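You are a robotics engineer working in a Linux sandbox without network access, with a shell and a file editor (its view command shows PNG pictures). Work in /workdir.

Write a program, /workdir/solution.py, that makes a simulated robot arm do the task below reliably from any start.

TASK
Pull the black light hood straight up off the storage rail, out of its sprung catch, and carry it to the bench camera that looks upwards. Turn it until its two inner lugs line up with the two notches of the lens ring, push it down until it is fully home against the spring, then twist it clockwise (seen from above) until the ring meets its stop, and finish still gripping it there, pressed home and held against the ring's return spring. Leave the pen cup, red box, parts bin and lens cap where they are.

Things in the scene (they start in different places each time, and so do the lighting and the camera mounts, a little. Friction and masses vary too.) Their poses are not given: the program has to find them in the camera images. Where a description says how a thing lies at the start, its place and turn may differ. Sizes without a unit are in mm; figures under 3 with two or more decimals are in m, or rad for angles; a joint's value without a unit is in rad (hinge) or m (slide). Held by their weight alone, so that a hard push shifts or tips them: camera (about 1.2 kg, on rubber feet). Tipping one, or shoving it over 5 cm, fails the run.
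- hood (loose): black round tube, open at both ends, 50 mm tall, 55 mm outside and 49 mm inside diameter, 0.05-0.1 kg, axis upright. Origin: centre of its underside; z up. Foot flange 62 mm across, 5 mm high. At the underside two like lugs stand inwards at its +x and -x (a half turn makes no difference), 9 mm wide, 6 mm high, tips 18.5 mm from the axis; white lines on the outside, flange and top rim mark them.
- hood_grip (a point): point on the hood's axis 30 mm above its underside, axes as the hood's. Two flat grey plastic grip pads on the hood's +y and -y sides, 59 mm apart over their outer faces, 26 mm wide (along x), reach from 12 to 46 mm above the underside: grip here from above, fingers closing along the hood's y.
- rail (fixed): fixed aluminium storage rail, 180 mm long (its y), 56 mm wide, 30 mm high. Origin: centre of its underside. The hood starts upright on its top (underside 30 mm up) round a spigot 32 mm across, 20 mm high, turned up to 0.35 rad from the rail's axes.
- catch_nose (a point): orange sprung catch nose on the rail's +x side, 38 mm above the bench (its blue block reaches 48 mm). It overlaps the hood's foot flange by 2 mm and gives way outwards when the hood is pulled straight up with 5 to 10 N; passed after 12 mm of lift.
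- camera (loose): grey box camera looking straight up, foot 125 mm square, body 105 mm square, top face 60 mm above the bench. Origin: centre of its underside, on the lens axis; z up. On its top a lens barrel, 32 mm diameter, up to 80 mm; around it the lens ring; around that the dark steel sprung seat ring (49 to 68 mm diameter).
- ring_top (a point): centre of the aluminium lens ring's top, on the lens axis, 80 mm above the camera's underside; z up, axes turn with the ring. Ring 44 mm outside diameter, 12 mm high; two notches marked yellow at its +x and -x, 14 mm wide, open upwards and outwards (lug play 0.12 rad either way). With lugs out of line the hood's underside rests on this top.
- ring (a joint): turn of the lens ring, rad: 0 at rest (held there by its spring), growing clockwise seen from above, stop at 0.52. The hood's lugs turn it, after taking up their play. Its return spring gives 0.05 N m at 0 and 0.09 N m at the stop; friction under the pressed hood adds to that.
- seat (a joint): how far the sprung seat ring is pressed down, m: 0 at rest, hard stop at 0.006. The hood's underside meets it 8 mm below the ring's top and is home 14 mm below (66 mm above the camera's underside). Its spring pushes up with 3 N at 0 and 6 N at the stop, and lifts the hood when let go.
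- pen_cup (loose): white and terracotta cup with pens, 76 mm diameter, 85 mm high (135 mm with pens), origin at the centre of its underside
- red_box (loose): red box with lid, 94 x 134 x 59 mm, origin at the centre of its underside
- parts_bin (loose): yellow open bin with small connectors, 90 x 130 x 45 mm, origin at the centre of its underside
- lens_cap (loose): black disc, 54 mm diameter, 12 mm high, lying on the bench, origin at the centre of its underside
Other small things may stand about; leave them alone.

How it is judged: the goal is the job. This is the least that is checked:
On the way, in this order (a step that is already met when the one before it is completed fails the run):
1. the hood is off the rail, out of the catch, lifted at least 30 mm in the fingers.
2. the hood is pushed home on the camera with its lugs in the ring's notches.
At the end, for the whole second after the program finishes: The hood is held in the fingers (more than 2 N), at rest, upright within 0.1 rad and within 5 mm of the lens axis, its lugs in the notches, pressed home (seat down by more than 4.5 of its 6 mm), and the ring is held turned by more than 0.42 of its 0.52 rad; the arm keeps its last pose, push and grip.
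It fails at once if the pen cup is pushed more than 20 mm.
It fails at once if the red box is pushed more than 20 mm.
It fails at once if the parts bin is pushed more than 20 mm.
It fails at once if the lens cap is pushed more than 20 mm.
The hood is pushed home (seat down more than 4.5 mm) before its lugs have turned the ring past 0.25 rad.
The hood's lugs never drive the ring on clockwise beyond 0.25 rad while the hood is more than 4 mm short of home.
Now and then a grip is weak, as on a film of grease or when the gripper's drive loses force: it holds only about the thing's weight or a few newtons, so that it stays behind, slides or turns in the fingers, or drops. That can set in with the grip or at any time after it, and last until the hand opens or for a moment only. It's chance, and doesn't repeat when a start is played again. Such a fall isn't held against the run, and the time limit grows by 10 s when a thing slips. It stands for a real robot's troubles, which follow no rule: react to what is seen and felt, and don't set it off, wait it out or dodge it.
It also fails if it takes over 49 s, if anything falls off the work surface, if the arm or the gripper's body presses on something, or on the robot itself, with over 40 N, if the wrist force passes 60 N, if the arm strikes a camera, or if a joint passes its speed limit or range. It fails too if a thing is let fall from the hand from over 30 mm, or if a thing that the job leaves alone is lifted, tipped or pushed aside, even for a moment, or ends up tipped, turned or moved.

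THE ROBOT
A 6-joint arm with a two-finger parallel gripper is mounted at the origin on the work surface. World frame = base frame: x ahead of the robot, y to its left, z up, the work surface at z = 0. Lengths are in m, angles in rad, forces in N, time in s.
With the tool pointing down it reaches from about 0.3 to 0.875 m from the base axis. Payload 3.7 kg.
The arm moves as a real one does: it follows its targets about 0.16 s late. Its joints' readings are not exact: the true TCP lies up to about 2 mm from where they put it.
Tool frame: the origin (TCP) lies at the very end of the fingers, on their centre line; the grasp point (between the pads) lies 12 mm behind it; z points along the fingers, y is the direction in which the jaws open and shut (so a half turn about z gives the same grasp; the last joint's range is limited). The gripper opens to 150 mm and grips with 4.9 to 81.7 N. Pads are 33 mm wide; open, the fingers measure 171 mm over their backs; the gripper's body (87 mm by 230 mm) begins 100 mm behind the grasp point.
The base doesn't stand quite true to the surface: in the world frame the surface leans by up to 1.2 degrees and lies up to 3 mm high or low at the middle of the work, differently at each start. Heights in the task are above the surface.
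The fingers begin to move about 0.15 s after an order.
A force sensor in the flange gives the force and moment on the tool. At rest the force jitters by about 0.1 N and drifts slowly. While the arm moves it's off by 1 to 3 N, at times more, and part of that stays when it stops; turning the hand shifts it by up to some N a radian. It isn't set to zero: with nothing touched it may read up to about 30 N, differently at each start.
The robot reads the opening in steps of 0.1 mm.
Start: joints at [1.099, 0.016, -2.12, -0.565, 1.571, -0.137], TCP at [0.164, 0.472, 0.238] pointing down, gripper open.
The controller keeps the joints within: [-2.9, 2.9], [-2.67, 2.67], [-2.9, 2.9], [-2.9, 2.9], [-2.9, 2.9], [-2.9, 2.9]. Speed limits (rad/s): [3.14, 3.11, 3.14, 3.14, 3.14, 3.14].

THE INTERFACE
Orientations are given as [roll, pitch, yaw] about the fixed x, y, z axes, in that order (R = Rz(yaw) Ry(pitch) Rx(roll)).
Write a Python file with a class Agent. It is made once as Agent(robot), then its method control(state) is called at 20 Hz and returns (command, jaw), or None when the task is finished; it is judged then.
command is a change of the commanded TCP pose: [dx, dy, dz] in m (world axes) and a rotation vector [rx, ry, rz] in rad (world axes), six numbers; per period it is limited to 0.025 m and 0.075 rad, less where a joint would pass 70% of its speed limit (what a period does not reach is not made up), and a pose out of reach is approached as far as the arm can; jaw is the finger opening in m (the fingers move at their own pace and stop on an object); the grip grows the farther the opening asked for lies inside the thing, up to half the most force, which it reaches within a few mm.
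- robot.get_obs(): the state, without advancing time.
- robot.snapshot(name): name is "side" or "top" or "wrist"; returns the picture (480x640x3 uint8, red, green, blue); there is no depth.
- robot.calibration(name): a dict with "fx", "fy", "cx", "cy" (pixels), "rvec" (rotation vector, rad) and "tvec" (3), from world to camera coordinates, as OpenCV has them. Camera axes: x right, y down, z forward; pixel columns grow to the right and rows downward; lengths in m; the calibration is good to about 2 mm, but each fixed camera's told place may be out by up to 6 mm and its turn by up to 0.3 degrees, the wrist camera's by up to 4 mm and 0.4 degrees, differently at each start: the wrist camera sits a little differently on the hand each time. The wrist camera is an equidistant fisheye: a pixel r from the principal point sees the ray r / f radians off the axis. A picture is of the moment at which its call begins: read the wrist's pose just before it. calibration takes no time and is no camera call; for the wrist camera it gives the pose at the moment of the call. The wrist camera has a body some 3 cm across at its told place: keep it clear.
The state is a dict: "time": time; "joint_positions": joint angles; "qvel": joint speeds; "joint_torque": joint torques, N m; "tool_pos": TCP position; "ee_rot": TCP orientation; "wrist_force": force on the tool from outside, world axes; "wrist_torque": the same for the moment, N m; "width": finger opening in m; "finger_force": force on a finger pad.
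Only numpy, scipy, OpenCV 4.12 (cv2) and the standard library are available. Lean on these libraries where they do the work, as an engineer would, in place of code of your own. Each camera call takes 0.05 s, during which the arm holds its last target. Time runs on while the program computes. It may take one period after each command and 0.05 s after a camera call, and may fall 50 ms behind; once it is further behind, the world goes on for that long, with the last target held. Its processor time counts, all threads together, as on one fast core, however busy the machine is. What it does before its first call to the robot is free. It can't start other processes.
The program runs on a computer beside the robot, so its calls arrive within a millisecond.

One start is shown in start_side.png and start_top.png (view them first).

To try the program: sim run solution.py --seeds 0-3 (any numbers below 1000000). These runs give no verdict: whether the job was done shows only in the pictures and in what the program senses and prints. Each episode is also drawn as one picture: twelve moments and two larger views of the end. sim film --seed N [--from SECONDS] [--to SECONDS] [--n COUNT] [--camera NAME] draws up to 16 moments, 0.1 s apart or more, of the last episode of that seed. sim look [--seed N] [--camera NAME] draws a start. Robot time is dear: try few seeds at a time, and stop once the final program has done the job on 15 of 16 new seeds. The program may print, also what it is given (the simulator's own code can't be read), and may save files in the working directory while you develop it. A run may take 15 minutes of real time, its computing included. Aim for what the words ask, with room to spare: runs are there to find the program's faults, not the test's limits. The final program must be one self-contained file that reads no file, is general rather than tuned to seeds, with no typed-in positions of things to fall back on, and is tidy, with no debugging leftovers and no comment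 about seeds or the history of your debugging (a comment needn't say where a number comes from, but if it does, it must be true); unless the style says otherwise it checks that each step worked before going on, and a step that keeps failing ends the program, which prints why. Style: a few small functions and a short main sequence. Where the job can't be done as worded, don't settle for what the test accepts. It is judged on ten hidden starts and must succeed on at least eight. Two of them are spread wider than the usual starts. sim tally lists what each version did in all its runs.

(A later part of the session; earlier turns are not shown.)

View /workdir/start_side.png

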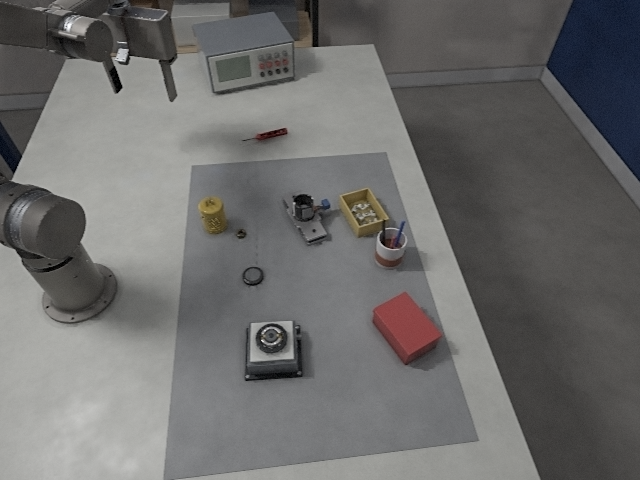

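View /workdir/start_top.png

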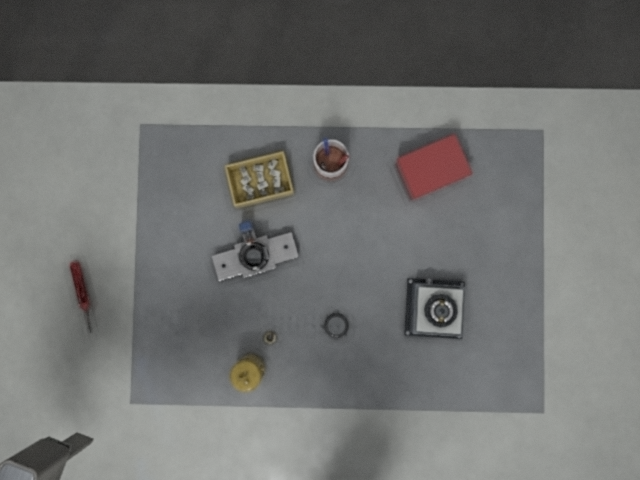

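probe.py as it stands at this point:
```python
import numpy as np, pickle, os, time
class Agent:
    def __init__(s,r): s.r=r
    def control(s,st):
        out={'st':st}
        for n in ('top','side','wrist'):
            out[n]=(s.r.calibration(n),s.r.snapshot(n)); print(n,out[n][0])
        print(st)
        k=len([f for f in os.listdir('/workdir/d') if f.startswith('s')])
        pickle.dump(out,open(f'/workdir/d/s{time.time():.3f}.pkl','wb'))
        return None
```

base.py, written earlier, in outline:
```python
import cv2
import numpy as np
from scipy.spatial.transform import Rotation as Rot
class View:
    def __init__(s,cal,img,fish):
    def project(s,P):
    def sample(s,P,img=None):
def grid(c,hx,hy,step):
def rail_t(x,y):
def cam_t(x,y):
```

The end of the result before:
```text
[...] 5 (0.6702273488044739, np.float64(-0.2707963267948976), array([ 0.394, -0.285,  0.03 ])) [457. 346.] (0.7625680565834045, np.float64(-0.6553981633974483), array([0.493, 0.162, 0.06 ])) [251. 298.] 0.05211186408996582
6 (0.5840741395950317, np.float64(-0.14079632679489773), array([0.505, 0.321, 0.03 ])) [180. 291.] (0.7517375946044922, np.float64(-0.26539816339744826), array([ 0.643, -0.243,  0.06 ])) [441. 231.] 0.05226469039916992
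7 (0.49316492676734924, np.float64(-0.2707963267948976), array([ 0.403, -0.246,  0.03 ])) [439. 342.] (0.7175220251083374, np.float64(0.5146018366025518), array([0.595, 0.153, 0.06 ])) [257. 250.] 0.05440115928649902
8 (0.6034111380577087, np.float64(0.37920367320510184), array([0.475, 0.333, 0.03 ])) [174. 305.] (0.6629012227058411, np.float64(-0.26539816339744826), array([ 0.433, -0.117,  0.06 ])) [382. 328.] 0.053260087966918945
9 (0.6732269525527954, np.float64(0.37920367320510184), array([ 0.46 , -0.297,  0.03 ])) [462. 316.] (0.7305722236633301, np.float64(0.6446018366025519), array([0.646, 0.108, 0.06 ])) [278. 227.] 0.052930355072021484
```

```bash
cd /workdir; cat base.py > probe.py; cat >> probe.py <<'E'
import pickle,time
def down(yaw): return Rot.from_euler('xyz',[np.pi,0,yaw])
class Agent:
    def __init__(s,r): s.r=r; s.g=s.main(); s.jaw=.15; s.log=[]
    def control(s,st):
        s.st=st
        c=next(s.g,None)
        if c is None:
            pickle.dump(s.log,open(f'/workdir/d/v{time.time():.3f}.pkl','wb')); return None
        return c,s.jaw
    def snap(s,n,tag):
        st=s.r.get_obs();c=s.r.calibration(n);im=s.r.snapshot(n);s.log.append((tag,n,st,c,im));return View(c,im,n=='wrist')
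    def move(s,p,yaw):
        p0=s.st['tool_pos'];R0=Rot.from_euler('xyz',s.st['ee_rot'])
        d=np.r_[p-p0,(down(yaw)*R0.inv()).as_rotvec()]
        n=int(max(np.linalg.norm(d[:3])/.012,np.linalg.norm(d[3:])/.04,8))
        u=np.linspace(0,1,n+1);u=(1-np.cos(np.pi*u))/2
        for k in np.diff(u): yield d*k
        for k in range(10):
            yield np.zeros(6)
            if k in(3,5,7,9):print(k,((s.st['tool_pos']-p)*1e3).round(2),end=' ')
        print(s.st['time'],s.st['wrist_force'].round(2),s.st['wrist_torque'].round(3))
    def main(s):
        v=s.snap('top','top');s.snap('side','side')
        _,a,h=coarse(v,rail_t,.03,.095,np.pi);_,b,c=coarse(v,cam_t,.06,.06,np.pi/2)
        print(a,h,b,c)
        s.jaw=.09
        for nm,p,yaw in(('cam',c,b),('hood',h,a)):
            e=np.array([np.cos(yaw),np.sin(yaw),0])
            for dx,z in((-.076,.16),(-.076,.10),(0,.16),(0,.10)):
                yield from s.move(np.r_[p[:2],z]+dx*e,yaw)
                s.snap('wrist',nm)
E
sim run probe.py --seeds 1-3
cat > t2.py <<'E'
from base import *
import pickle,glob
for k,f in enumerate(sorted(glob.glob('d/v*'))):
    L=pickle.load(open(f,'rb'))
    I=[l[4][...,::-1] for l in L if l[1]=='wrist']
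    cv2.imwrite(f'm{k}.png',np.vstack([np.hstack([I[i] for i in r]) for r in((0,1,3),(4,5,7))]))
E
python3 t2.py
```

View /workdir/m0.png

```text
seed 1: ran (11.7 s)
  peaks (forces smoothed over 0.04 s; joint_speed as a share of its limit): {'wrist_N': 2.27, 'joint_speed': 0.43}
  printed:
    0.5092036732051017 [ 0.499 -0.12   0.03 ] -0.13539816339744826 [0.499 0.267 0.06 ]
    3 [-0.7   0.78  0.96] 5 [-0.31  0.82  1.03] 7 [-0.15  0.88  1.01] 9 [-0.03  0.79  0.92] 2.3 [-4.19 -5.05 -2.54] [-0.022  0.061 -0.118]
    3 [-0.39 -0.83 -0.06] 5 [ 0.88 -0.17  0.64] 7 [ 1.06 -0.    0.84] 9 [ 0.84 -0.1   0.7 ] 3.25 [-4.09 -5.15 -2.51] [-0.026  0.054 -0.104]
    3 [-1.07  0.39 -1.75] 5 [-1.87 -0.4  -2.49] 7 [-1.95 -0.43 -2.49] 9 [-1.44 -0.23 -1.92] 4.2 [-4.56 -5.5  -2.71] [-0.015  0.047 -0.112]
    3 [-0.01 -0.24  1.78] 5 [1.34 0.27 2.39] 7 [1.6  0.37 2.62] 9 [1.41 0.3  2.31] 5.15 [-4.15 -5.72 -1.74] [-0.027  0.045 -0.113]
    3 [-0.81  0.66 -1.87] 5 [-0.71  0.41 -1.71] 7 [-0.59  0.31 -1.59] 9 [-0.49  0.2  -1.4 ] 7.5 [-2.43 -6.16 -2.26] [-0.039  0.038 -0.091]
    3 [-0.99 -0.15  0.68] 5 [ 0.38 -0.82  1.29] 7 [ 0.74 -0.96  1.63] 9 [ 0.56 -0.81  1.36] 8.45 [-1.92 -6.24 -2.59] [-0.04   0.049 -0.093]
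    3 [-1.16 -1.61 -2.19] 5 [-1.94 -0.15 -2.89] 7 [-1.99  0.03 -2.91] 9 [-1.47  0.02 -2.3 ] 9.4 [-2.01 -6.57 -2.76] [-0.058  0.03  -0.093]
    3 [-0.06  0.57  1.7 ] 5 [1.34 0.08 2.34] 7 [1.67 0.01 2.62] 9 [1.47 0.1  2.31] 10.35 [-1.64 -6.88 -2.09] [-0.044  0.04  -0.107]
seed 2: ran (12.2 s)
  peaks (forces smoothed over 0.04 s; joint_speed as a share of its limit): {'wrist_N': 2.28, 'joint_speed': 0.31}
  printed:
    -0.5307963267948974 [0.508 0.18  0.03 ] -0.7853981633974483 [ 0.535 -0.111  0.06 ]
    3 [-0.53  1.02  0.48] 5 [-0.24  0.75  0.53] 7 [-0.06  0.63  0.56] 9 [0.02 0.5  0.49] 3.15 [-2.33 -2.18 -8.66] [ 0.09  -0.128 -0.003]
    3 [-0.83 -0.25 -0.11] 5 [ 0.57 -0.62  0.59] 7 [ 0.81 -0.7   0.82] 9 [ 0.63 -0.57  0.71] 4.1 [-2.61 -2.71 -8.08] [ 0.076 -0.113 -0.   ]
    3 [-0.63  0.96 -1.73] 5 [-1.78  0.92 -2.52] 7 [-1.79  0.92 -2.46] 9 [-1.3   0.75 -1.92] 5.05 [-2.68 -2.17 -8.72] [ 0.086 -0.136  0.007]
    3 [-0.12 -0.17  1.76] 5 [ 1.22 -0.63  2.36] 7 [ 1.52 -0.74  2.61] 9 [ 1.32 -0.66  2.29] 6.0 [-2.88 -2.54 -8.07] [ 0.076 -0.116  0.002]
    3 [-0.58 -0.88 -1.46] 5 [-0.56 -0.65 -1.35] 7 [-0.46 -0.57 -1.25] 9 [-0.43 -0.39 -1.14] 8.0 [-2.14 -3.46 -8.93] [ 0.123 -0.114  0.004]
    3 [-1.18  0.23  0.11] 5 [0.26 0.68 0.82] 7 [0.58 0.8  1.12] 9 [0.44 0.76 1.05] 8.95 [-2.2  -3.13 -8.86] [ 0.116 -0.102  0.007]
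    3 [-1.19  1.52 -2.17] 5 [-2.07  0.39 -2.9 ] 7 [-2.11  0.23 -2.88] 9 [-1.56  0.16 -2.26] 9.9 [-2.53 -2.57 -8.8 ] [ 0.104 -0.11  -0.008]
    3 [ 0.05 -0.6   1.78] 5 [ 1.43 -0.26  2.39] 7 [ 1.74 -0.19  2.64] 9 [ 1.54 -0.25  2.33] 10.85 [-2.29 -3.01 -8.39] [ 0.107 -0.099  0.002]
seed 3: ran (12.15 s)
  peaks (forces smoothed over 0.04 s; joint_speed as a share of its limit): {'wrist_N': 2.26, 'joint_speed': 0.44}
  printed:
    0.11920367320510206 [ 0.484 -0.279  0.03 ] -0.5253981633974483 [0.502 0.123 0.06 ]
    3 [-0.45  1.    0.9 ] 5 [-0.13  0.91  0.95] 7 [-0.    0.87  0.92] 9 [0.11 0.74 0.87] 2.8 [ 2.39 -2.2  -0.44] [-0.052 -0.022 -0.001]
    3 [-0.72 -0.64 -0.13] 5 [ 0.68 -0.26  0.55] 7 [ 0.96 -0.16  0.82] 9 [ 0.75 -0.18  0.73] 3.75 [ 2.17 -1.47  0.03] [-0.046 -0.028  0.007]
    3 [-0.83  0.95 -1.54] 5 [-1.88  0.23 -2.32] 7 [-2.    0.21 -2.38] 9 [-1.51  0.28 -1.92] 4.7 [ 2.19 -1.45  0.81] [-0.042 -0.05  -0.005]
    3 [-0.09 -0.34  1.72] 5 [ 1.36 -0.2   2.31] 7 [ 1.69 -0.18  2.59] 9 [ 1.49 -0.21  2.3 ] 5.65 [ 3.26 -1.89  0.27] [-0.033 -0.036  0.001]
    3 [-0.74  0.7  -1.27] 5 [-0.7   0.52 -1.34] 7 [-0.57  0.39 -1.29] 9 [-0.5   0.29 -1.27] 7.95 [ 3.23 -0.85  0.23] [-0.015 -0.053 -0.   ]
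    3 [-1.04  0.33 -0.18] 5 [ 0.12 -0.67  0.61] 7 [ 0.37 -0.88  0.9 ] 9 [ 0.27 -0.79  0.84] 8.9 [ 2.88 -0.69 -0.07] [-0.016 -0.055 -0.01 ]
    3 [-1.49 -1.15 -1.68] 5 [-1.83  0.3  -2.37] 7 [-1.77  0.48 -2.35] 9 [-1.3   0.34 -1.9 ] 9.85 [ 3.11 -1.33  0.14] [-0.033 -0.044  0.003]
    3 [0.16 0.49 1.82] 5 [ 1.33 -0.33  2.42] 7 [ 1.58 -0.46  2.65] 9 [ 1.44 -0.34  2.38] 10.8 [ 2.83 -0.96  0.27] [-0.022 -0.051 -0.009]
seed 1 drawn, picture: /workdir/pics/film_5_1.png
seed 2 drawn, picture: /workdir/pics/film_5_2.png
seed 3 drawn, picture: /workdir/pics/film_5_3.png
3 run
```

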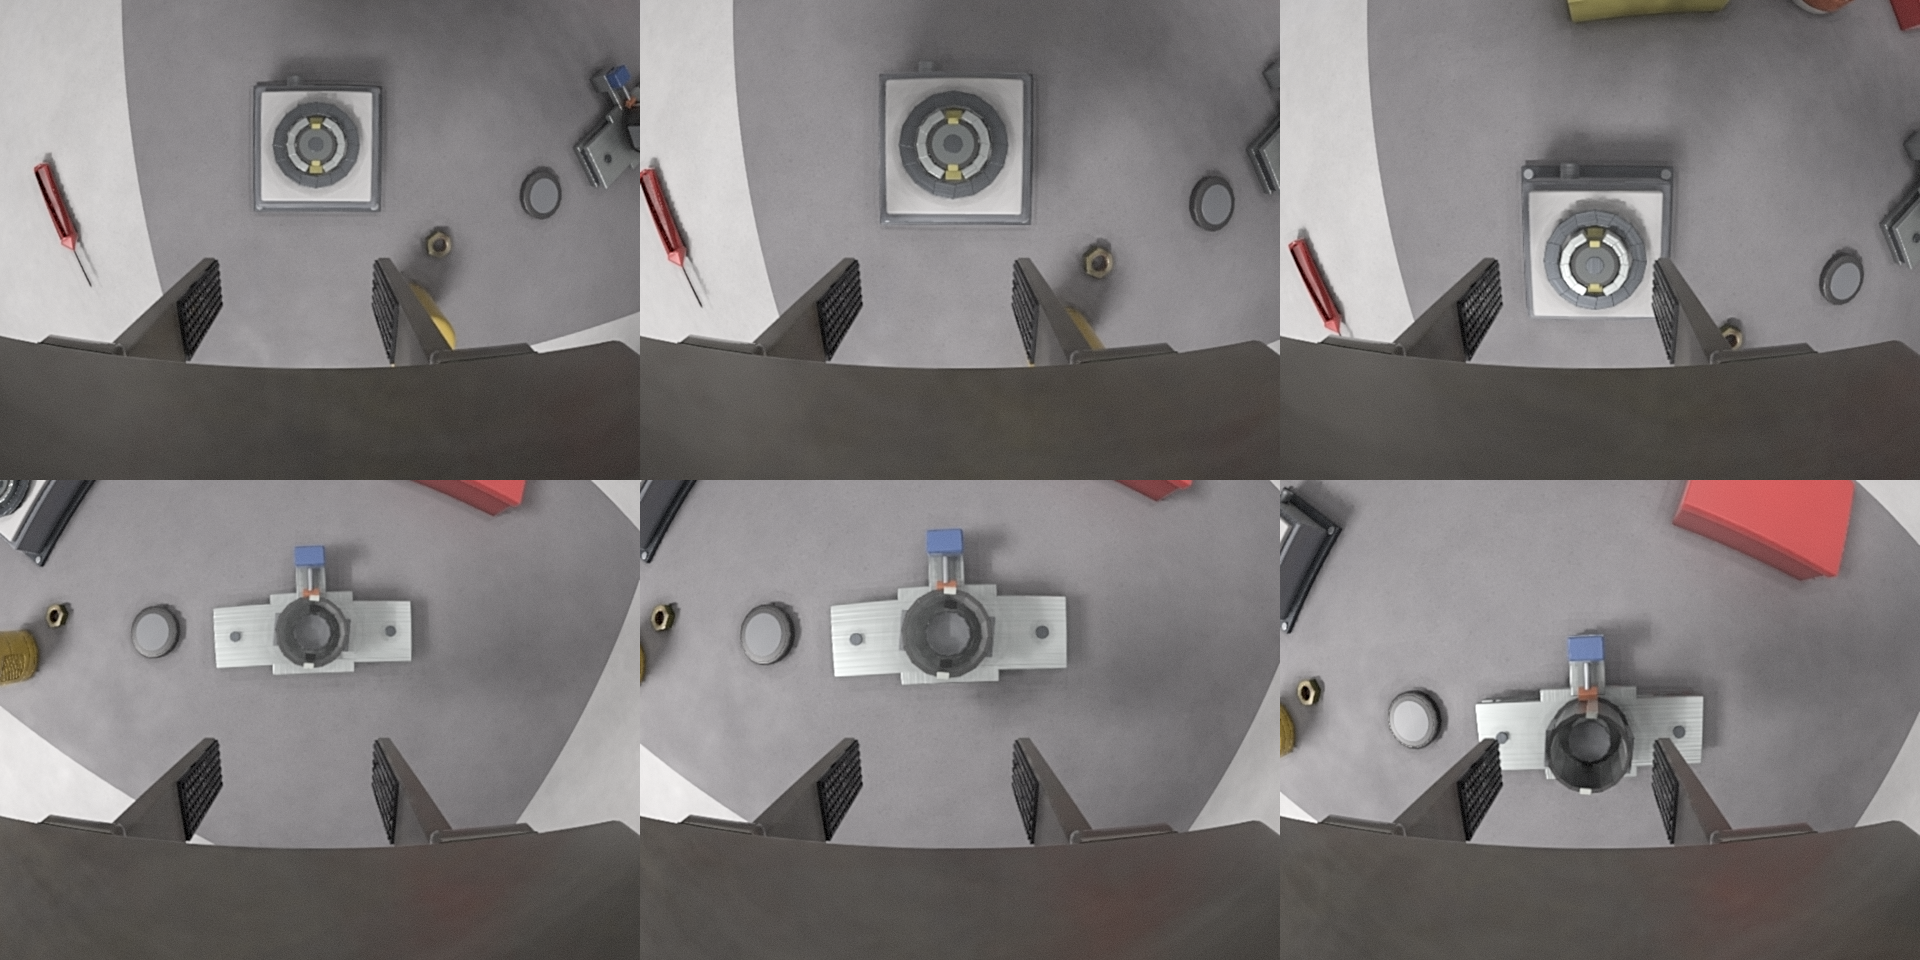

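```bash
cd /workdir; cat > t2.py <<'E'
from base import *
import pickle,glob
rows=[]
for k,f in enumerate(sorted(glob.glob('d/v*'))):
    L=[l for l in pickle.load(open(f,'rb')) if l[1]=='wrist'];row=[]
    for i in (1,3,5,7):
        tag,n,st,c,im=L[i];v=View(c,im,True);p=L[3 if i<4 else 7][2]['tool_pos']
        row.append(v.sample(grid([p[0],p[1],.08],.06,.06,.00025))[::-1,::-1,::-1])
    rows.append(np.hstack(row))
cv2.imwrite('m.png',np.vstack(rows))
E
python3 t2.py
```

View /workdir/m.png

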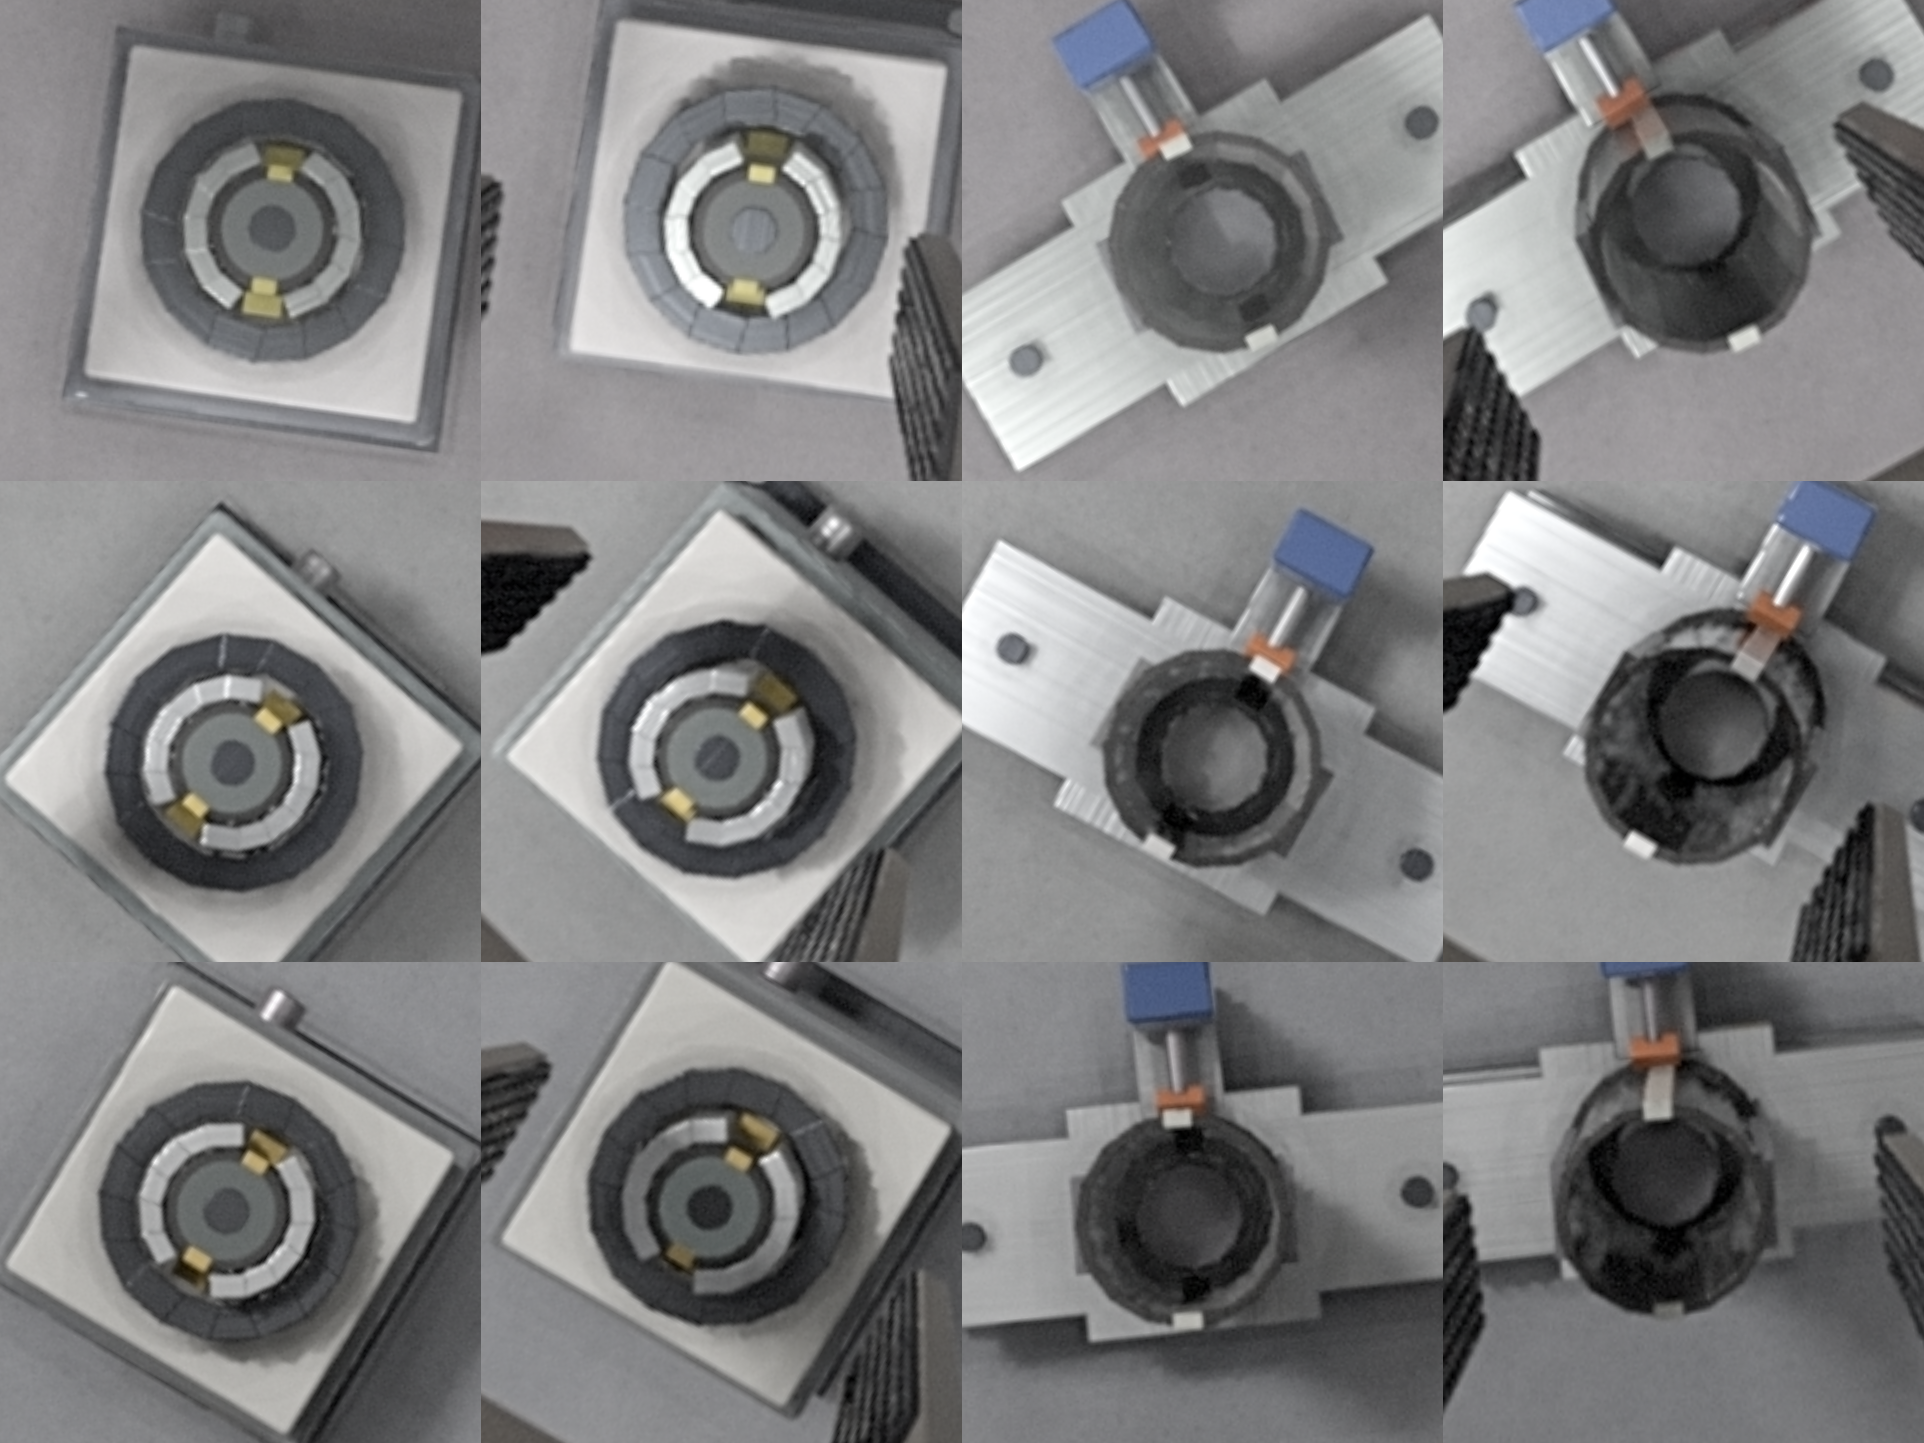

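```bash
cd /workdir; cat > vis.py <<'E'
from base import *
from scipy.optimize import least_squares
def rz(a): return Rot.from_euler('z',a).as_matrix()
def arc(r,z,a,sign):
    n=np.c_[np.cos(a),np.sin(a),0*a]; return np.c_[n*r+[0,0,z],n*sign]
def line(p,q,n,k): return np.c_[np.linspace(p,q,k),np.tile(n,(k,1))]
def turned(e,angles): return np.vstack([np.c_[e[:,:3]@rz(a).T,e[:,3:]@rz(a).T] for a in angles])
def lean(e,eye):
    d=e[:,:3]-eye; return (d*e[:,3:]).sum(1)/-d[:,2]
P=dict(h=.0455,zp=-.019,rs=.0343,rr=.0277,rf=.031,mw=.0035,mi=.0243)
def cam_edges(eye):
    h=P['h'];pl=turned(line([h,-.038,P['zp']],[h,.038,P['zp']],[-1,0,0],16),np.arange(4)*np.pi/2)
    s=arc(P['rs'],-.008,np.linspace(0,2*np.pi,60,endpoint=False),1)
    return np.vstack([pl,s[lean(s,eye)>0]])
def hood_edges(eye):
    a=np.r_[np.linspace(-.95,-.2,12),np.linspace(.2,.95,12)];a=np.r_[a,a+np.pi]
    rim=arc(P['rr'],0,a,1);fl=arc(P['rf'],-.05,a,1);w=P['mw'];i=P['mi']
    m=np.vstack([line([i,-.002,0],[i,.002,0],[1,0,0],5),line([.0255,w,0],[.027,w,0],[0,-1,0],4),line([.0255,-w,0],[.027,-w,0],[0,1,0],4)])
    return np.vstack([rim[lean(rim,eye)>.07],fl[lean(fl,eye)<-.05],turned(m,[0,np.pi])])
def rot(x): return Rot.from_euler('xyz',x[3:6]).as_matrix()
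def fit(views,model,x0,sig,reaches=(.005,.002,.0012),dbg=None):
    x0=np.array(x0,float);x=x0.copy();sig=np.array(sig)
    for reach in reaches:
        obs=[]
        for v in views:
            R=rot(x);e=model((v.eye-x[:3])@R);p=e[:,:3]@R.T+x[:3]-v.hand@x[6:];n=e[:,3:]@R.T
            s=np.arange(-reach-.0004,reach+.0004,.0001)
            pr=v.sample(p[:,None]+s[None,:,None]*n[:,None],v.grey)
            g=pr[:,8:]-pr[:,:-8];k=g.argmax(1);ok=(g.max(1)>6)&(k>0)&(k<g.shape[1]-1)
            q=p+s[k+4,None]*n;uv=v.project(q);t=v.project(q+.001*np.cross(n,R[:,2]))-uv
            m=t[:,::-1]*[1,-1]/np.linalg.norm(t,axis=1,keepdims=True)
            obs.append((v,e[ok,:3],uv[ok],m[ok],len(e)))
        def res(d):
            y=x0+d*sig;R=rot(y)
            return np.concatenate([((v.project(e@R.T+y[:3]-v.hand@y[6:])-uv)*m).sum(1) for v,e,uv,m,_ in obs]+[d*.3])
        o=least_squares(res,(x-x0)/sig,loss='soft_l1' if reach>.003 else 'cauchy',f_scale=.5,max_nfev=15);x=x0+o.x*sig
    r=o.fun[:-9]
    if dbg is not None: dbg.extend(obs)
    return x,(abs(r)<1).sum()/sum(o[4] for o in obs),np.sqrt(np.mean(np.minimum(r**2,1)))
def match(v,fn,c,span,half,step,period,da):
    G=grid(c,span+half,span+half,step);g=v.sample(G,v.grey);T=grid([0,0,0],half,half,step);n=len(T)//2;best=[]
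    for a in np.arange(0,period,da):
        L=T@rz(a);t=cv2.GaussianBlur(fn(L[...,0],L[...,1]).astype(np.float32),(0,0),.8)
        _,m,_,(j,i)=cv2.minMaxLoc(cv2.matchTemplate(g,t,cv2.TM_CCOEFF_NORMED));best.append((m,a,G[i+n,j+n]))
    return max(best,key=lambda b:b[0])
def hood_t(x,y):
    r=np.hypot(x,y);t=np.where(r<.0275,-1.,np.where(r<.033,.7,0));t[r<.019]=0
    t[(abs(y)<.0035)&(abs(x)>.024)&(abs(x)<.028)]=8
    return t
def mk(l):
    v=View(l[3],l[4],l[1]=='wrist');v.grey=v.img.astype(np.float32).mean(-1);v.hand=Rot.from_euler('xyz',l[2]['ee_rot']).as_matrix();return v
def notch(v,x):
    G=grid([0,0,0],.024,.024,.0004);im=v.sample(G+x[:3]).astype(np.float32)
    w=(np.minimum(im[...,0],im[...,1])-im[...,2])/(im.max(-1)+10)>.2
    m=cv2.moments(w.T.astype(np.uint8));return .5*np.arctan2(2*m['mu11'],m['mu20']-m['mu02']),w.sum()
E
cat > t3.py <<'E'
from vis import *
import pickle,glob,time
np.set_printoptions(precision=2,suppress=True,linewidth=150)
sc=np.r_[[1e3]*3,[57.3]*3,[1e3]*3]
D=[]
for f in sorted(glob.glob('d/v*')):
    L=[l for l in pickle.load(open(f,'rb')) if l[1]=='wrist'];V=[mk(l) for l in L]
    t=time.time();m,a,c=match(V[1],cam_t,np.r_[L[3][2]['tool_pos'][:2],.06],.03,.055,.002,np.pi/2,.06);print(m,time.time()-t)
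    sig=[.02]*3+[.012,.012,.2]+[1e-6]*3
    t=time.time();x,q,r=fit(V[:4],cam_edges,np.r_[c+[0,0,.02],0,0,a,0,0,0],sig);print('cam',x*sc,q,r,time.time()-t,np.degrees(notch(V[1],x)[0]),np.degrees(notch(V[0],x)[0]))
    for v in V[:4]:
        y,q,r=fit([v],cam_edges,x,sig);print('   ',(y-x)*sc,q,r)
    t=time.time();m,a,c=match(V[5],hood_t,np.r_[L[7][2]['tool_pos'][:2],.08],.03,.033,.001,np.pi,.06);print(m,time.time()-t)
    h,q,r=fit(V[4:],hood_edges,np.r_[c,0,0,a,0,0,0],sig,(.003,.002,.0012));print('hood',h*sc,q,r)
    for v in V[4:]:
        y,q,r=fit([v],hood_edges,h,sig,(.002,.0012));print('   ',(y-h)*sc,q,r)
    D.append((V,x,h))
for k,vals in dict(h=np.arange(.044,.0471,.0005),zp=np.arange(-.022,-.0159,.001),rs=np.arange(.033,.0356,.0005),rr=np.arange(.027,.0286,.0003),rf=np.arange(.030,.0326,.0005),mw=np.arange(.003,.0041,.00025),mi=np.arange(.023,.0251,.0004)).items():
    o=P[k];out=[]
    for P[k] in vals:
        out.append(np.mean([(fit(V[:4],cam_edges,x,sig,(.002,.0012)) if k in('h','zp','rs') else fit(V[4:],hood_edges,h,sig,(.002,.0012)))[2] for V,x,h in D]))
    P[k]=vals[np.argmin(out)];print(k,vals*1e3,np.array(out)*100)
E
python3 t3.py
```

```text
0.526935338973999 0.017763614654541016
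cam [503.37 259.27  79.47   1.46  -0.28  82.04  -0.    -0.     0.  ] 0.9606986899563319 0.4317199264513195 0.05477023124694824 -8.408623524164636 -8.44359091792963
    [ 0.21 -0.01  0.76  0.91 -0.4   0.04 -0.    0.    0.  ] 0.967741935483871 0.38626806371111067
    [ 0.1  -0.    0.17  0.58  0.26 -0.    0.    0.   -0.  ] 0.9919354838709677 0.31931205051933287
    [ 0.31 -0.13  0.82 -0.16 -0.42 -0.12 -0.   -0.   -0.  ] 0.9904761904761905 0.30270078659954447
    [ 0.14  0.19  0.93 -0.99  1.07  0.29  0.    0.    0.  ] 0.9223300970873787 0.4297846872660264
0.48160815238952637 0.0417172908782959
hood [ 500.16 -124.11   79.42    0.26    2.     24.45    0.     -0.      0.  ] 0.9014598540145985 0.4666580257619079
    [ 0.03  0.25 -1.75 -0.05  0.04  0.49  0.   -0.   -0.  ] 0.967741935483871 0.3880717050478417
    [-0.01  0.09 -0.86 -0.04  0.03 -0.07 -0.   -0.   -0.  ] 1.0 0.3533123118726144
    [-1.5  -0.8  -3.63 -0.07 -1.65  0.26 -0.   -0.    0.  ] 0.9014084507042254 0.3487097997627012
    [-0.92 -0.67 -1.69  0.5  -1.02 -0.18 -0.   -0.   -0.  ] 0.958904109589041 0.3767549073480843
0.5363353490829468 0.015140771865844727
cam [ 525.99 -109.82   73.63    0.76   -1.46   49.03    0.     -0.      0.  ] 0.9402654867256637 0.5044636450345543 0.04768633842468262 -41.628491498306786 -40.5707710452533
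    [-0.28 -0.36  0.5   0.3  -0.93  0.08  0.    0.    0.  ] 0.967741935483871 0.45279082589131137
    [-0.21  0.26  0.25 -0.26  0.15  0.05 -0.   -0.   -0.  ] 0.9838709677419355 0.419721134097651
    [ 0.58 -0.59  1.26  0.11 -0.18 -0.19 -0.    0.   -0.  ] 0.9901960784313726 0.377050111145322
    [ 0.68 -0.3   1.5  -0.28  0.57  0.16 -0.    0.    0.  ] 0.941747572815534 0.44062760305854565
0.44721031188964844 0.042077064514160156
hood [500.4  177.35  77.03  -1.12  -1.6  149.39  -0.    -0.    -0.  ] 0.9482758620689655 0.45763568049133896
    [-0.01 -0.11 -1.57  0.12  0.    0.2  -0.    0.   -0.  ] 1.0 0.41616844082417154
    [ 0.02  0.03 -1.    0.46 -0.02  0.07 -0.    0.   -0.  ] 0.9864864864864865 0.4065766994658284
    [-0.96  0.88 -2.97  0.58  1.34 -0.79  0.    0.   -0.  ] 0.9178082191780822 0.47707591073861333
    [-1.48  1.11 -2.73  0.21  1.65 -0.25  0.    0.   -0.  ] 0.9864864864864865 0.31716675632737207
0.49183177947998047 0.015305042266845703
cam [501.22 126.19  75.41  -1.17  -2.15  58.87  -0.    -0.     0.  ] 0.9026548672566371 0.47602730894321066 0.057015180587768555 -31.27465836233528 -30.270538393256956
    [-0.63  0.14  0.32 -1.54 -0.83  0.03 -0.   -0.    0.  ] 0.9596774193548387 0.3820723504422619
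    [-0.34 -0.2   0.06 -0.25 -0.49  0.12 -0.    0.    0.  ] 0.9516129032258065 0.3886050516208561
    [ 0.66 -0.68  1.53  0.7  -1.01 -0.25  0.    0.   -0.  ] 0.9901960784313726 0.34992992988436245
    [ 0.7  -0.53  0.99  0.42  0.21 -0.04  0.   -0.   -0.  ] 0.9901960784313726 0.31206266046166137
0.41589489579200745 0.04230666160583496
hood [ 480.69 -273.88   71.6     0.22   -0.26    3.27    0.      0.     -0.  ] 0.9207547169811321 0.477863296070364
    [ 0.08  0.2  -1.41 -0.26 -0.19 -0.29 -0.    0.    0.  ] 0.896551724137931 0.4712388739736643
    [-0.29 -0.15  1.18 -1.02 -5.68 -0.27 -0.    0.   -0.  ] 0.9259259259259259 0.4351522859139471
    [-1.17  0.05 -2.33  0.32 -0.9   0.09 -0.    0.    0.  ] 0.9444444444444444 0.34603201544235784
    [-1.28 -0.04 -2.32 -0.03 -1.35 -0.16 -0.    0.   -0.  ] 0.958904109589041 0.4210108750857975
h [44.  44.5 45.  45.5 46.  46.5 47. ] [52.8  63.42 59.82 46.08 44.21 56.56 59.13]
zp [-22. -21. -20. -19. -18. -17. -16.] [42.07 40.27 40.93 44.21 47.53 49.65 51.46]
rs [33.  33.5 34.  34.5 35.  35.5] [50.73 50.19 42.   43.2  56.8  57.5 ]
rr [27.  27.3 27.6 27.9 28.2 28.5] [53.58 50.51 46.45 48.34 53.91 59.5 ]
rf [30.  30.5 31.  31.5 32.  32.5] [47.1  47.13 46.45 47.1  45.96 44.95]
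mw [3.   3.25 3.5  3.75 4.  ] [47.68 51.05 44.95 40.11 42.57]
mi [23.  23.4 23.8 24.2 24.6 25. ] [46.49 43.78 39.45 39.84 46.32 46.04]
```

```bash
cd /workdir; cat > solution.py <<'E'
"""Move the light hood from its storage rail to the bench camera, press it home and twist it.

The top camera finds things roughly, the wrist camera exactly (edges of a model are fitted to its
pictures), and the wrist force guides all contact. Steps that move the arm are generators which
yield one command per control period. A pose is [x, y, z, roll, pitch, yaw]; the hood's is that of
the centre of its top rim, the bench camera's that of the centre of the lens ring's top.
"""
import cv2
import numpy as np
from scipy.optimize import least_squares
from scipy.spatial.transform import Rotation

cv2.setNumThreads(1)

DT = 0.05
UP = np.array([0.0, 0.0, 1.0])
HOOD_HEIGHT = 0.050
RAIL_HEIGHT = 0.030
RING_HEIGHT = 0.080
HOME_DEPTH = 0.014      # hood's underside below the ring's top when home
GRIP_DEPTH = 0.033      # fingertips below the hood's rim
GRIP_WIDTH = 0.059
FULL_TWIST = 0.52 + 0.12  # the ring's travel and the lugs' play
TRAVEL_Z = 0.170        # fingertip height at which a held hood clears the pens
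LENS_AHEAD = 0.076      # wrist camera ahead of the fingers
JAW_OPEN, JAW_SHUT = 0.085, 0.040
PRESS_FORCE = 11.0
ATTEMPTS = 4


class StepFailed(Exception):
    """A step did not work; the hood can be gripped afresh."""


class GiveUp(Exception):
    """The job cannot be finished."""


# ---------------------------------------------------------------- geometry

def turn(yaw):
    return Rotation.from_euler("z", yaw).as_matrix()


def axes(pose):
    return Rotation.from_euler("xyz", pose[3:6]).as_matrix()


def at_height(point, z):
    return np.array([point[0], point[1], z])


def bearing(point):
    return np.arctan2(point[1], point[0])


def nearest_half_turn(yaw, wanted):
    return wanted + (yaw - wanted + np.pi / 2) % np.pi - np.pi / 2


def grid(half_x, half_y, step):
    """Points of a level patch round the origin; x runs along the rows, y along the columns."""
    nx, ny = round(half_x / step), round(half_y / step)
    return np.moveaxis(np.mgrid[-nx:nx + 1, -ny:ny + 1, 0:1][..., 0], 0, -1) * step


# ---------------------------------------------------------------- looks of things

def rail_pattern(x, y):
    bar = np.where((abs(x) < 0.028) & (abs(y) < 0.090), 1.0, 0.3)
    return np.where(np.hypot(x, y) < 0.031, 0.0, bar)


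def camera_pattern(x, y):
    r = np.hypot(x, y)
    plate = (np.maximum(abs(x), abs(y)) < 0.047) & (r > 0.034)
    return plate + 0.6 * ((r > 0.017) & (r < 0.023))


def hood_pattern(x, y):
    r = np.hypot(x, y)
    mark = (abs(y) < 0.0037) & (abs(x) > 0.024) & (abs(x) < 0.028)
    return np.select([mark, r < 0.019, r < 0.0275, r < 0.033], [8.0, 0.0, -1.0, 0.7])


def line(start, end, normal, count):
    """Edge points as rows of [position, normal], the normal pointing to the brighter side."""
    return np.c_[np.linspace(start, end, count), np.tile(normal, (count, 1))]


def arc(radius, z, angles):
    normals = np.c_[np.cos(angles), np.sin(angles), 0 * angles]
    return np.c_[radius * normals + z * UP, normals]


def repeated(edges, times):
    """The edges, repeated evenly round the z axis."""
    turns = [turn(2 * np.pi * k / times) for k in range(times)]
    return np.vstack([np.c_[edges[:, :3] @ t.T, edges[:, 3:] @ t.T] for t in turns])


def outward_slope(edges, eye):
    """How far the sight line past each edge point runs outwards per unit of descent."""
    ray = edges[:, :3] - eye
    return (ray * edges[:, 3:]).sum(1) / -ray[:, 2]


def camera_edges(eye):
    """Sides of the bench camera's white top plate and the outline of its seat ring."""
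    side = line([0.0458, -0.038, -0.020], [0.0458, 0.038, -0.020], [-1, 0, 0], 16)
    seat = arc(0.0342, -0.008, np.linspace(0, 2 * np.pi, 60, endpoint=False))
    return np.vstack([repeated(side, 4), seat[outward_slope(seat, eye) > 0]])


def hood_edges(eye):
    """Outline of the hood's rim and flange, clear of the pads, and the white marks on the rim."""
    angles = np.r_[np.linspace(-0.9, -0.2, 12), np.linspace(0.2, 0.9, 12)]
    rim = repeated(arc(0.0278, 0.0, angles), 2)
    flange = repeated(arc(0.0312, -HOOD_HEIGHT, angles), 2)
    mark = np.vstack([line([0.024, -0.002, 0], [0.024, 0.002, 0], [1, 0, 0], 6),
                      line([0.0252, 0.0037, 0], [0.027, 0.0037, 0], [0, -1, 0], 4),
                      line([0.0252, -0.0037, 0], [0.027, -0.0037, 0], [0, 1, 0], 4)])
    return np.vstack([rim[outward_slope(rim, eye) > 0.07],
                      flange[outward_slope(flange, eye) < -0.05], repeated(mark, 2)])


# ---------------------------------------------------------------- vision

class View:
    """A picture with its calibration and the hand's pose at that moment."""

    def __init__(self, robot, name):
        state, cal = robot.get_obs(), robot.calibration(name)
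        self.image = robot.snapshot(name)
        self.grey = cv2.cvtColor(self.image, cv2.COLOR_RGB2GRAY).astype(np.float32)
        self.fisheye = name == "wrist"
        self.focal, self.centre = np.array([cal["fx"], cal["fy"]]), np.array([cal["cx"], cal["cy"]])
        self.rot = Rotation.from_rotvec(cal["rvec"]).as_matrix()
        self.told_eye = -self.rot.T @ cal["tvec"]
        self.tcp, self.yaw = np.array(state["tool_pos"]), state["ee_rot"][2]
        self.hand = turn(self.yaw)
        self.correct(np.zeros(3))

    def correct(self, mount_error):
        """Shift the camera from its told place by mount_error (in the hand's level axes)."""
        self.eye = self.told_eye + self.hand @ mount_error
        return self

    def project(self, points):
        p = (points - self.eye) @ self.rot.T
        if not self.fisheye:
            return p[..., :2] / p[..., 2:] * self.focal + self.centre
        r = np.linalg.norm(p[..., :2], axis=-1, keepdims=True) + 1e-12
        return p[..., :2] / r * np.arctan2(r, p[..., 2:]) * self.focal + self.centre

    def sample(self, points, image):
        pixels = self.project(points).astype(np.float32)
        return cv2.remap(image, pixels, None, cv2.INTER_LINEAR, borderMode=cv2.BORDER_REPLICATE)


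def match(view, pattern, size, centre, span, step, yaws):
    """Best (score, pose) of a flat pattern on the level patch centre +- span."""
    patch, cells = centre + grid(span[0] + size, span[1] + size, step), grid(size, size, step)
    picture, margin, found = view.sample(patch, view.grey), len(cells) // 2, []
    for yaw in yaws:
        local = cells @ turn(yaw)
        template = cv2.GaussianBlur(pattern(local[..., 0], local[..., 1]).astype(np.float32), (0, 0), 0.8)
        _, score, _, (col, row) = cv2.minMaxLoc(cv2.matchTemplate(picture, template, cv2.TM_CCOEFF_NORMED))
        found.append((score, np.r_[patch[row + margin, col + margin], 0, 0, yaw]))
    return max(found, key=lambda f: f[0])


def find_edges(view, edges, pose, reach):
    """Search across each model edge; return the points found, their pixels and image normals."""
    rot, offsets = axes(pose), np.arange(-reach - 0.0004, reach + 0.0004, 0.0001)
    points, normals = edges[:, :3] @ rot.T + pose[:3], edges[:, 3:] @ rot.T
    profiles = view.sample(points[:, None] + offsets[:, None] * normals[:, None], view.grey)
    rise = profiles[:, 8:] - profiles[:, :-8]
    best = rise.argmax(1)
    seen = (rise.max(1) > 5) & (best > 0) & (best < rise.shape[1] - 1)
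    hits = points + offsets[best + 4, None] * normals
    pixels = view.project(hits)
    along = view.project(hits + 0.001 * np.cross(normals, rot[:, 2])) - pixels
    across = along[:, ::-1] * [1, -1] / np.linalg.norm(along, axis=1, keepdims=True)
    return edges[seen, :3], pixels[seen], across[seen]


def fit(views, model, guess, spread, reaches):
    """Fit a pose to pictures; return it and the share of the model's edges that agree with it.

    spread is how far each number may stray from guess. Two more numbers after the pose, if
    given, are the wrist camera's mount error in x and y, which is then fitted too.
    """
    guess, spread, change = np.array(guess), np.array(spread), np.zeros(len(guess))

    def unpack(change):
        values = guess + change * spread
        if len(values) > 6:
            for view in views:
                view.correct(np.r_[values[6:], 0])
        return values

    def residuals(change):
        pose = unpack(change)
        rot = axes(pose)
        errors = [((view.project(points @ rot.T + pose[:3]) - pixels) * across).sum(1)
                  for view, (points, pixels, across) in zip(views, found)]
        return np.concatenate(errors + [0.5 * change])

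    for reach in reaches:
        pose = unpack(change)
        edges = [model((view.eye - pose[:3]) @ axes(pose)) for view in views]
        found = [find_edges(view, e, pose, reach) for view, e in zip(views, edges)]
        result = least_squares(residuals, change, loss="cauchy" if reach < 0.003 else "soft_l1",
                               f_scale=0.5, max_nfev=12)
        change = result.x
    return unpack(change), np.sum(abs(result.fun[:-len(guess)]) < 1) / sum(map(len, edges))


def notch_direction(view, ring):
    """Yaw of the line through the two yellow notches."""
    rgb = view.sample(ring[:3] + grid(0.024, 0.024, 0.0004), view.image).astype(np.float32)
    yellow = (rgb[..., :2].min(-1) - rgb[..., 2]) / (rgb.max(-1) + 10) > 0.2
    m = cv2.moments(yellow.T.astype(np.uint8))
    if m["m00"] < 100:
        raise GiveUp("the ring's yellow notches cannot be seen")
    return 0.5 * np.arctan2(2 * m["mu11"], m["mu20"] - m["mu02"])


def locate_roughly(robot):
    """Places of the hood's rim and of the bench camera's ring, from the top camera."""
    view, places = View(robot, "top"), []
    for name, pattern, size, z, period in (("rail", rail_pattern, 0.095, RAIL_HEIGHT, np.pi),
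                                           ("camera", camera_pattern, 0.060, 0.060, np.pi / 2)):
        score, pose = match(view, pattern, size, np.array([0.55, 0, z]), (0.30, 0.50), 0.003,
                            np.arange(0, period, 0.1))
        print(f"{name} near {pose[:2].round(3)} (match {score:.2f})")
        if score < 0.25:
            raise GiveUp(f"the {name} is not in the top picture")
        places.append(pose)
    rail, camera = places
    return rail + np.r_[HOOD_HEIGHT * UP, 0, 0, 0], at_height(camera, RING_HEIGHT)


# ---------------------------------------------------------------- arm

class Arm:
    """The hand, always pointing down, with its commanded place, yaw and opening."""

    def __init__(self, robot):
        self.robot, self.state = robot, robot.get_obs()
        self.target, self.target_yaw = self.pos.copy(), self.yaw
        self.jaw, self.mount_error = JAW_OPEN, np.zeros(3)
        self.tare_force, self.tare_torque = np.zeros(3), np.zeros(3)

    pos = property(lambda self: np.array(self.state["tool_pos"]))
    yaw = property(lambda self: self.state["ee_rot"][2])
    force = property(lambda self: self.state["wrist_force"] - self.tare_force)
    torque = property(lambda self: self.state["wrist_torque"] - self.tare_torque)

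    def look(self):
        return View(self.robot, "wrist").correct(self.mount_error)

    def holding(self):
        return abs(self.state["width"] - GRIP_WIDTH) < 0.004 and self.state["finger_force"] > 0.5

    def step(self, shift=(0, 0, 0), twist=0.0):
        self.target, self.target_yaw = self.target + shift, self.target_yaw + twist
        yield np.r_[shift, 0, 0, twist], self.jaw

    def wait(self, seconds):
        for _ in range(round(seconds / DT)):
            yield from self.step()

    def tare(self):
        readings = []
        for _ in range(4):
            yield from self.step()
            readings.append([self.state["wrist_force"], self.state["wrist_torque"]])
        self.tare_force, self.tare_torque = np.mean(readings, axis=0)

    def move(self, goal, yaw=None, speed=0.35, check=None):
        """Glide in a straight line, calling check every period."""
        shift, twist = goal - self.target, 0.0 if yaw is None else yaw - self.target_yaw
        periods = int(max(np.linalg.norm(shift) / speed / DT, abs(twist) / 0.042, 4)) + 3
        for share in np.diff(1 - np.cos(np.linspace(0, np.pi, periods + 1))) / 2:
            yield from self.step(shift * share, twist * share)
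            if check:
                check()

    def arrive(self, goal, yaw=None, speed=0.35, check=None):
        """Move, then trim out the error that the joints' friction leaves."""
        yield from self.move(goal, yaw, speed, check)
        yield from self.wait(0.2)
        for _ in range(10):
            if np.linalg.norm(goal - self.pos) < 0.0005:
                break
            yield from self.step(0.15 * (goal - self.pos))


# ---------------------------------------------------------------- steps

def survey_ring(arm, rough):
    """Measure the lens ring, and with it the wrist camera's mount, from three sides."""
    yaw, views = bearing(rough), []
    for place, heading in ((at_height(rough, 0.16), yaw + 1.1), (at_height(rough, 0.12), yaw - 0.4),
                           (at_height(rough, 0.12) - LENS_AHEAD * turn(yaw - 0.4)[:, 0], yaw - 0.4)):
        yield from arm.move(place, heading, speed=0.45)
        yield from arm.wait(0.3)
        views.append(arm.look())
    _, pose = match(views[-1], camera_pattern, 0.055, at_height(rough, 0.060), (0.04, 0.04), 0.002,
                    np.arange(0, np.pi / 2, 0.06))
    pose[2], spread = RING_HEIGHT, [0.02, 0.02, 0.02, 0.01, 0.01, 0.2]
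    pose, _ = fit(views[1:], camera_edges, pose, spread, (0.005, 0.002))
    pose, agree = fit(views, camera_edges, np.r_[pose[:3], 0, 0, pose[5], 0, 0], spread + [0.004] * 2,
                      (0.009, 0.004, 0.002, 0.0012))
    ring, arm.mount_error = pose[:6], np.r_[pose[6:], 0]
    notches = notch_direction(views[-1], ring)
    print("DBG", np.degrees([ring[3], ring[4], ring[5], notches]))
    ring[3:] = 0, 0, nearest_half_turn(notches, yaw + 0.3)
    print(f"ring at {ring.round(4)}, camera mount off by {arm.mount_error.round(4)} (fit {agree:.2f})")
    if agree < 0.6:
        raise GiveUp("the bench camera does not fit its model")
    return ring


def survey_hood(arm, rough, heights, span):
    """Measure the standing hood: from straight above, then from over its grip."""
    yaw = nearest_half_turn(rough[5], bearing(rough))
    yield from arm.move(at_height(rough, rough[2] + 0.06) - LENS_AHEAD * turn(yaw)[:, 0], yaw)
    yield from arm.wait(0.3)
    above = arm.look()
    score, pose = max((match(above, hood_pattern, 0.033, at_height(rough, z), (span, span), 0.001,
                             np.arange(0, np.pi, 0.07)) for z in heights), key=lambda f: f[0])
    spread = [0.01, 0.01, 0.01, 0.01, 0.01, 0.1]
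    pose, _ = fit([above], hood_edges, pose, spread, (0.003, 0.002))
    pose[5] = nearest_half_turn(pose[5], bearing(pose))
    yield from arm.move(pose[:3] + 0.025 * UP, pose[5])
    yield from arm.wait(0.3)
    pose, agree = fit([above, arm.look()], hood_edges, pose, spread, (0.003, 0.002, 0.0012))
    print(f"hood at {pose.round(4)} (match {score:.2f}, fit {agree:.2f})")
    return pose


def hood_in_hand(arm, expected):
    """The held hood's pose relative to the fingertips, in the hand's level axes."""
    view = arm.look()
    guess = np.r_[view.tcp + view.hand @ expected[:3], expected[3:5], view.yaw + expected[5]]
    pose, agree = fit([view], hood_edges, guess, [0.003, 0.003, 0.003, 0.005, 0.02, 0.02],
                      (0.003, 0.002, 0.0012))
    held = np.r_[(pose[:3] - view.tcp) @ view.hand, pose[3:5], pose[5] - view.yaw]
    print("DBG held", (held * 1e3).round(1), agree)
    return held


def grip(arm, hood):
    yield from arm.arrive(hood[:3] - GRIP_DEPTH * UP, hood[5], speed=0.12)
    arm.jaw = JAW_SHUT
    yield from arm.wait(0.8)
    return hood_in_hand(arm, np.r_[GRIP_DEPTH * UP, 0, 0, 0])


def pull_up(arm, held):
    yield from arm.move(arm.target + 0.025 * UP, speed=0.04)
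    yield from arm.move(at_height(arm.target, TRAVEL_Z), speed=0.2)
    yield from arm.wait(0.2)
    return hood_in_hand(arm, held)


def over_ring(ring, held, gap):
    """Fingertip place that puts the hood's underside on the lens axis, gap above the ring."""
    return ring[:3] + (gap + HOOD_HEIGHT) * UP - turn(ring[5]) @ held[:3]


def carry(arm, ring, held):
    yield from arm.move(at_height(over_ring(ring, held, 0), TRAVEL_Z), ring[5], speed=0.25)
    yield from arm.wait(0.2)
    held = hood_in_hand(arm, held)
    yield from arm.arrive(over_ring(ring, held, 0.006), speed=0.15)
    hood_in_hand(arm, held)
    return held


def press(arm, ring, held):
    yield from arm.tare()
    goal = over_ring(ring, held, -HOME_DEPTH)
    for _ in range(70):
        down = np.clip((PRESS_FORCE - arm.force[2]) * 0.00008, -0.0006, 0.0006)
        yield from arm.step(np.r_[0.1 * (goal - arm.pos)[:2], -down])
    print("DBG depth", (arm.pos - goal) * 1e3, arm.force)


def twist(arm, ring, held):
    start, tz = arm.yaw, arm.torque[2]
    for _ in range(70):
        down = np.clip((PRESS_FORCE - arm.force[2]) * 0.00005, -0.0006, 0.0006)
        rate = -0.02 if start - arm.target_yaw < 0.5 else -0.006
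        if arm.torque[2] - tz > 0.4:
            break
        swing = (turn(arm.target_yaw) - turn(arm.target_yaw + rate)) @ held[:3]
        yield from arm.step(swing - down * UP, rate)
    yield from arm.wait(1.0)
    hood_in_hand(arm, held)


def job(arm):
    hood, ring = locate_roughly(arm.robot)
    ring = yield from survey_ring(arm, ring)
    yield from arm.move(at_height(arm.target, 0.15))
    hood = yield from survey_hood(arm, hood, [RAIL_HEIGHT + HOOD_HEIGHT], 0.03)
    held = yield from grip(arm, hood)
    held = yield from pull_up(arm, held)
    held = yield from carry(arm, ring, held)
    yield from press(arm, ring, held)
    yield from twist(arm, ring, held)


class Agent:
    def __init__(self, robot):
        self.arm = Arm(robot)
        self.job = job(self.arm)

    def control(self, state):
        self.arm.state = state
        try:
            return next(self.job, None)
        except GiveUp as reason:
            print(f"giving up: {reason}")
            return None
E
cat > tail.py <<'E'

import pickle,time as _t
_A=Agent
class _R:
    def __init__(s,r): s.r=r;s.pics=[]
    def get_obs(s): return s.r.get_obs()
    def calibration(s,n): return s.r.calibration(n)
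    def snapshot(s,n):
        st=s.r.get_obs();c=s.r.calibration(n);im=s.r.snapshot(n);s.pics.append((n,st,c,im));return im
class Agent(_A):
    def __init__(s,r): s.rr=_R(r);s.log=[];super().__init__(s.rr)
    def control(s,st):
        try: c=super().control(st)
        except Exception:
            import traceback;print(traceback.format_exc());c=None
        g=s.job;nm=[]
        while g is not None and hasattr(g,'gi_code'): nm.append(g.gi_code.co_name);g=g.gi_yieldfrom
        s.log.append((st,s.arm.target.copy(),s.arm.target_yaw,s.arm.force,s.arm.torque,'/'.join(nm[1:-1])))
        if c is None or st['time']>47.5 and len(s.log)%10==0:
            f=f'/workdir/d/r{int(_t.time()*100)%10**7}.pkl';pickle.dump((s.log,s.rr.pics),open(f,'wb'));print(f)
        return c
E
cat > dev.sh <<'E'
cat solution.py tail.py > dev.py; sim run dev.py --seeds $1
E
cat > show.py <<'E'
import pickle,sys,numpy as np
np.set_printoptions(precision=2,suppress=True,linewidth=200,sign=' ',floatmode='fixed')
log,pics=pickle.load(open(sys.argv[1],'rb'));a,b,k=float(sys.argv[2]),float(sys.argv[3]),int(sys.argv[4])
for st,t,y,F,T,n in log[::k]:
    if a<=st['time']<=b: print(f"{st['time']:.2f} {n:22s}",st['tool_pos']*1e3,(t-st['tool_pos'])*1e3,f"{st['ee_rot'][2]:.3f} {y-st['ee_rot'][2]:.3f}",F,f"{T[2]:.3f} w{st['width']*1e3:.1f} f{st['finger_force']:.1f}")
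E
sh dev.sh 1
```

```text
seed 1: stopped at 7.66 s: the force at the wrist passed 60 N (7.66 s, 0.06 s of it while the program computed)
  peaks (forces smoothed over 0.04 s; joint_speed as a share of its limit): {'wrist_N': 62.46, 'joint_speed': 0.54}
  printed:
    rail near [ 0.499 -0.12 ] (match 0.73)
    camera near [0.499 0.264] (match 0.82)
    DBG [ 1.95678123e+00 -4.30347071e-02  8.18795224e+01 -7.51776833e+00]
    ring at [ 0.5039  0.2561  0.0793  0.      0.     -0.1312], camera mount off by [ 0.0008 -0.0031  0.    ] (fit 0.91)
    hood at [ 0.5024 -0.1264  0.0793 -0.0025  0.0242  0.422 ] (match 0.49, fit 0.94)
seed 1 drawn, picture: /workdir/pics/film_6_1.png
1 run
```

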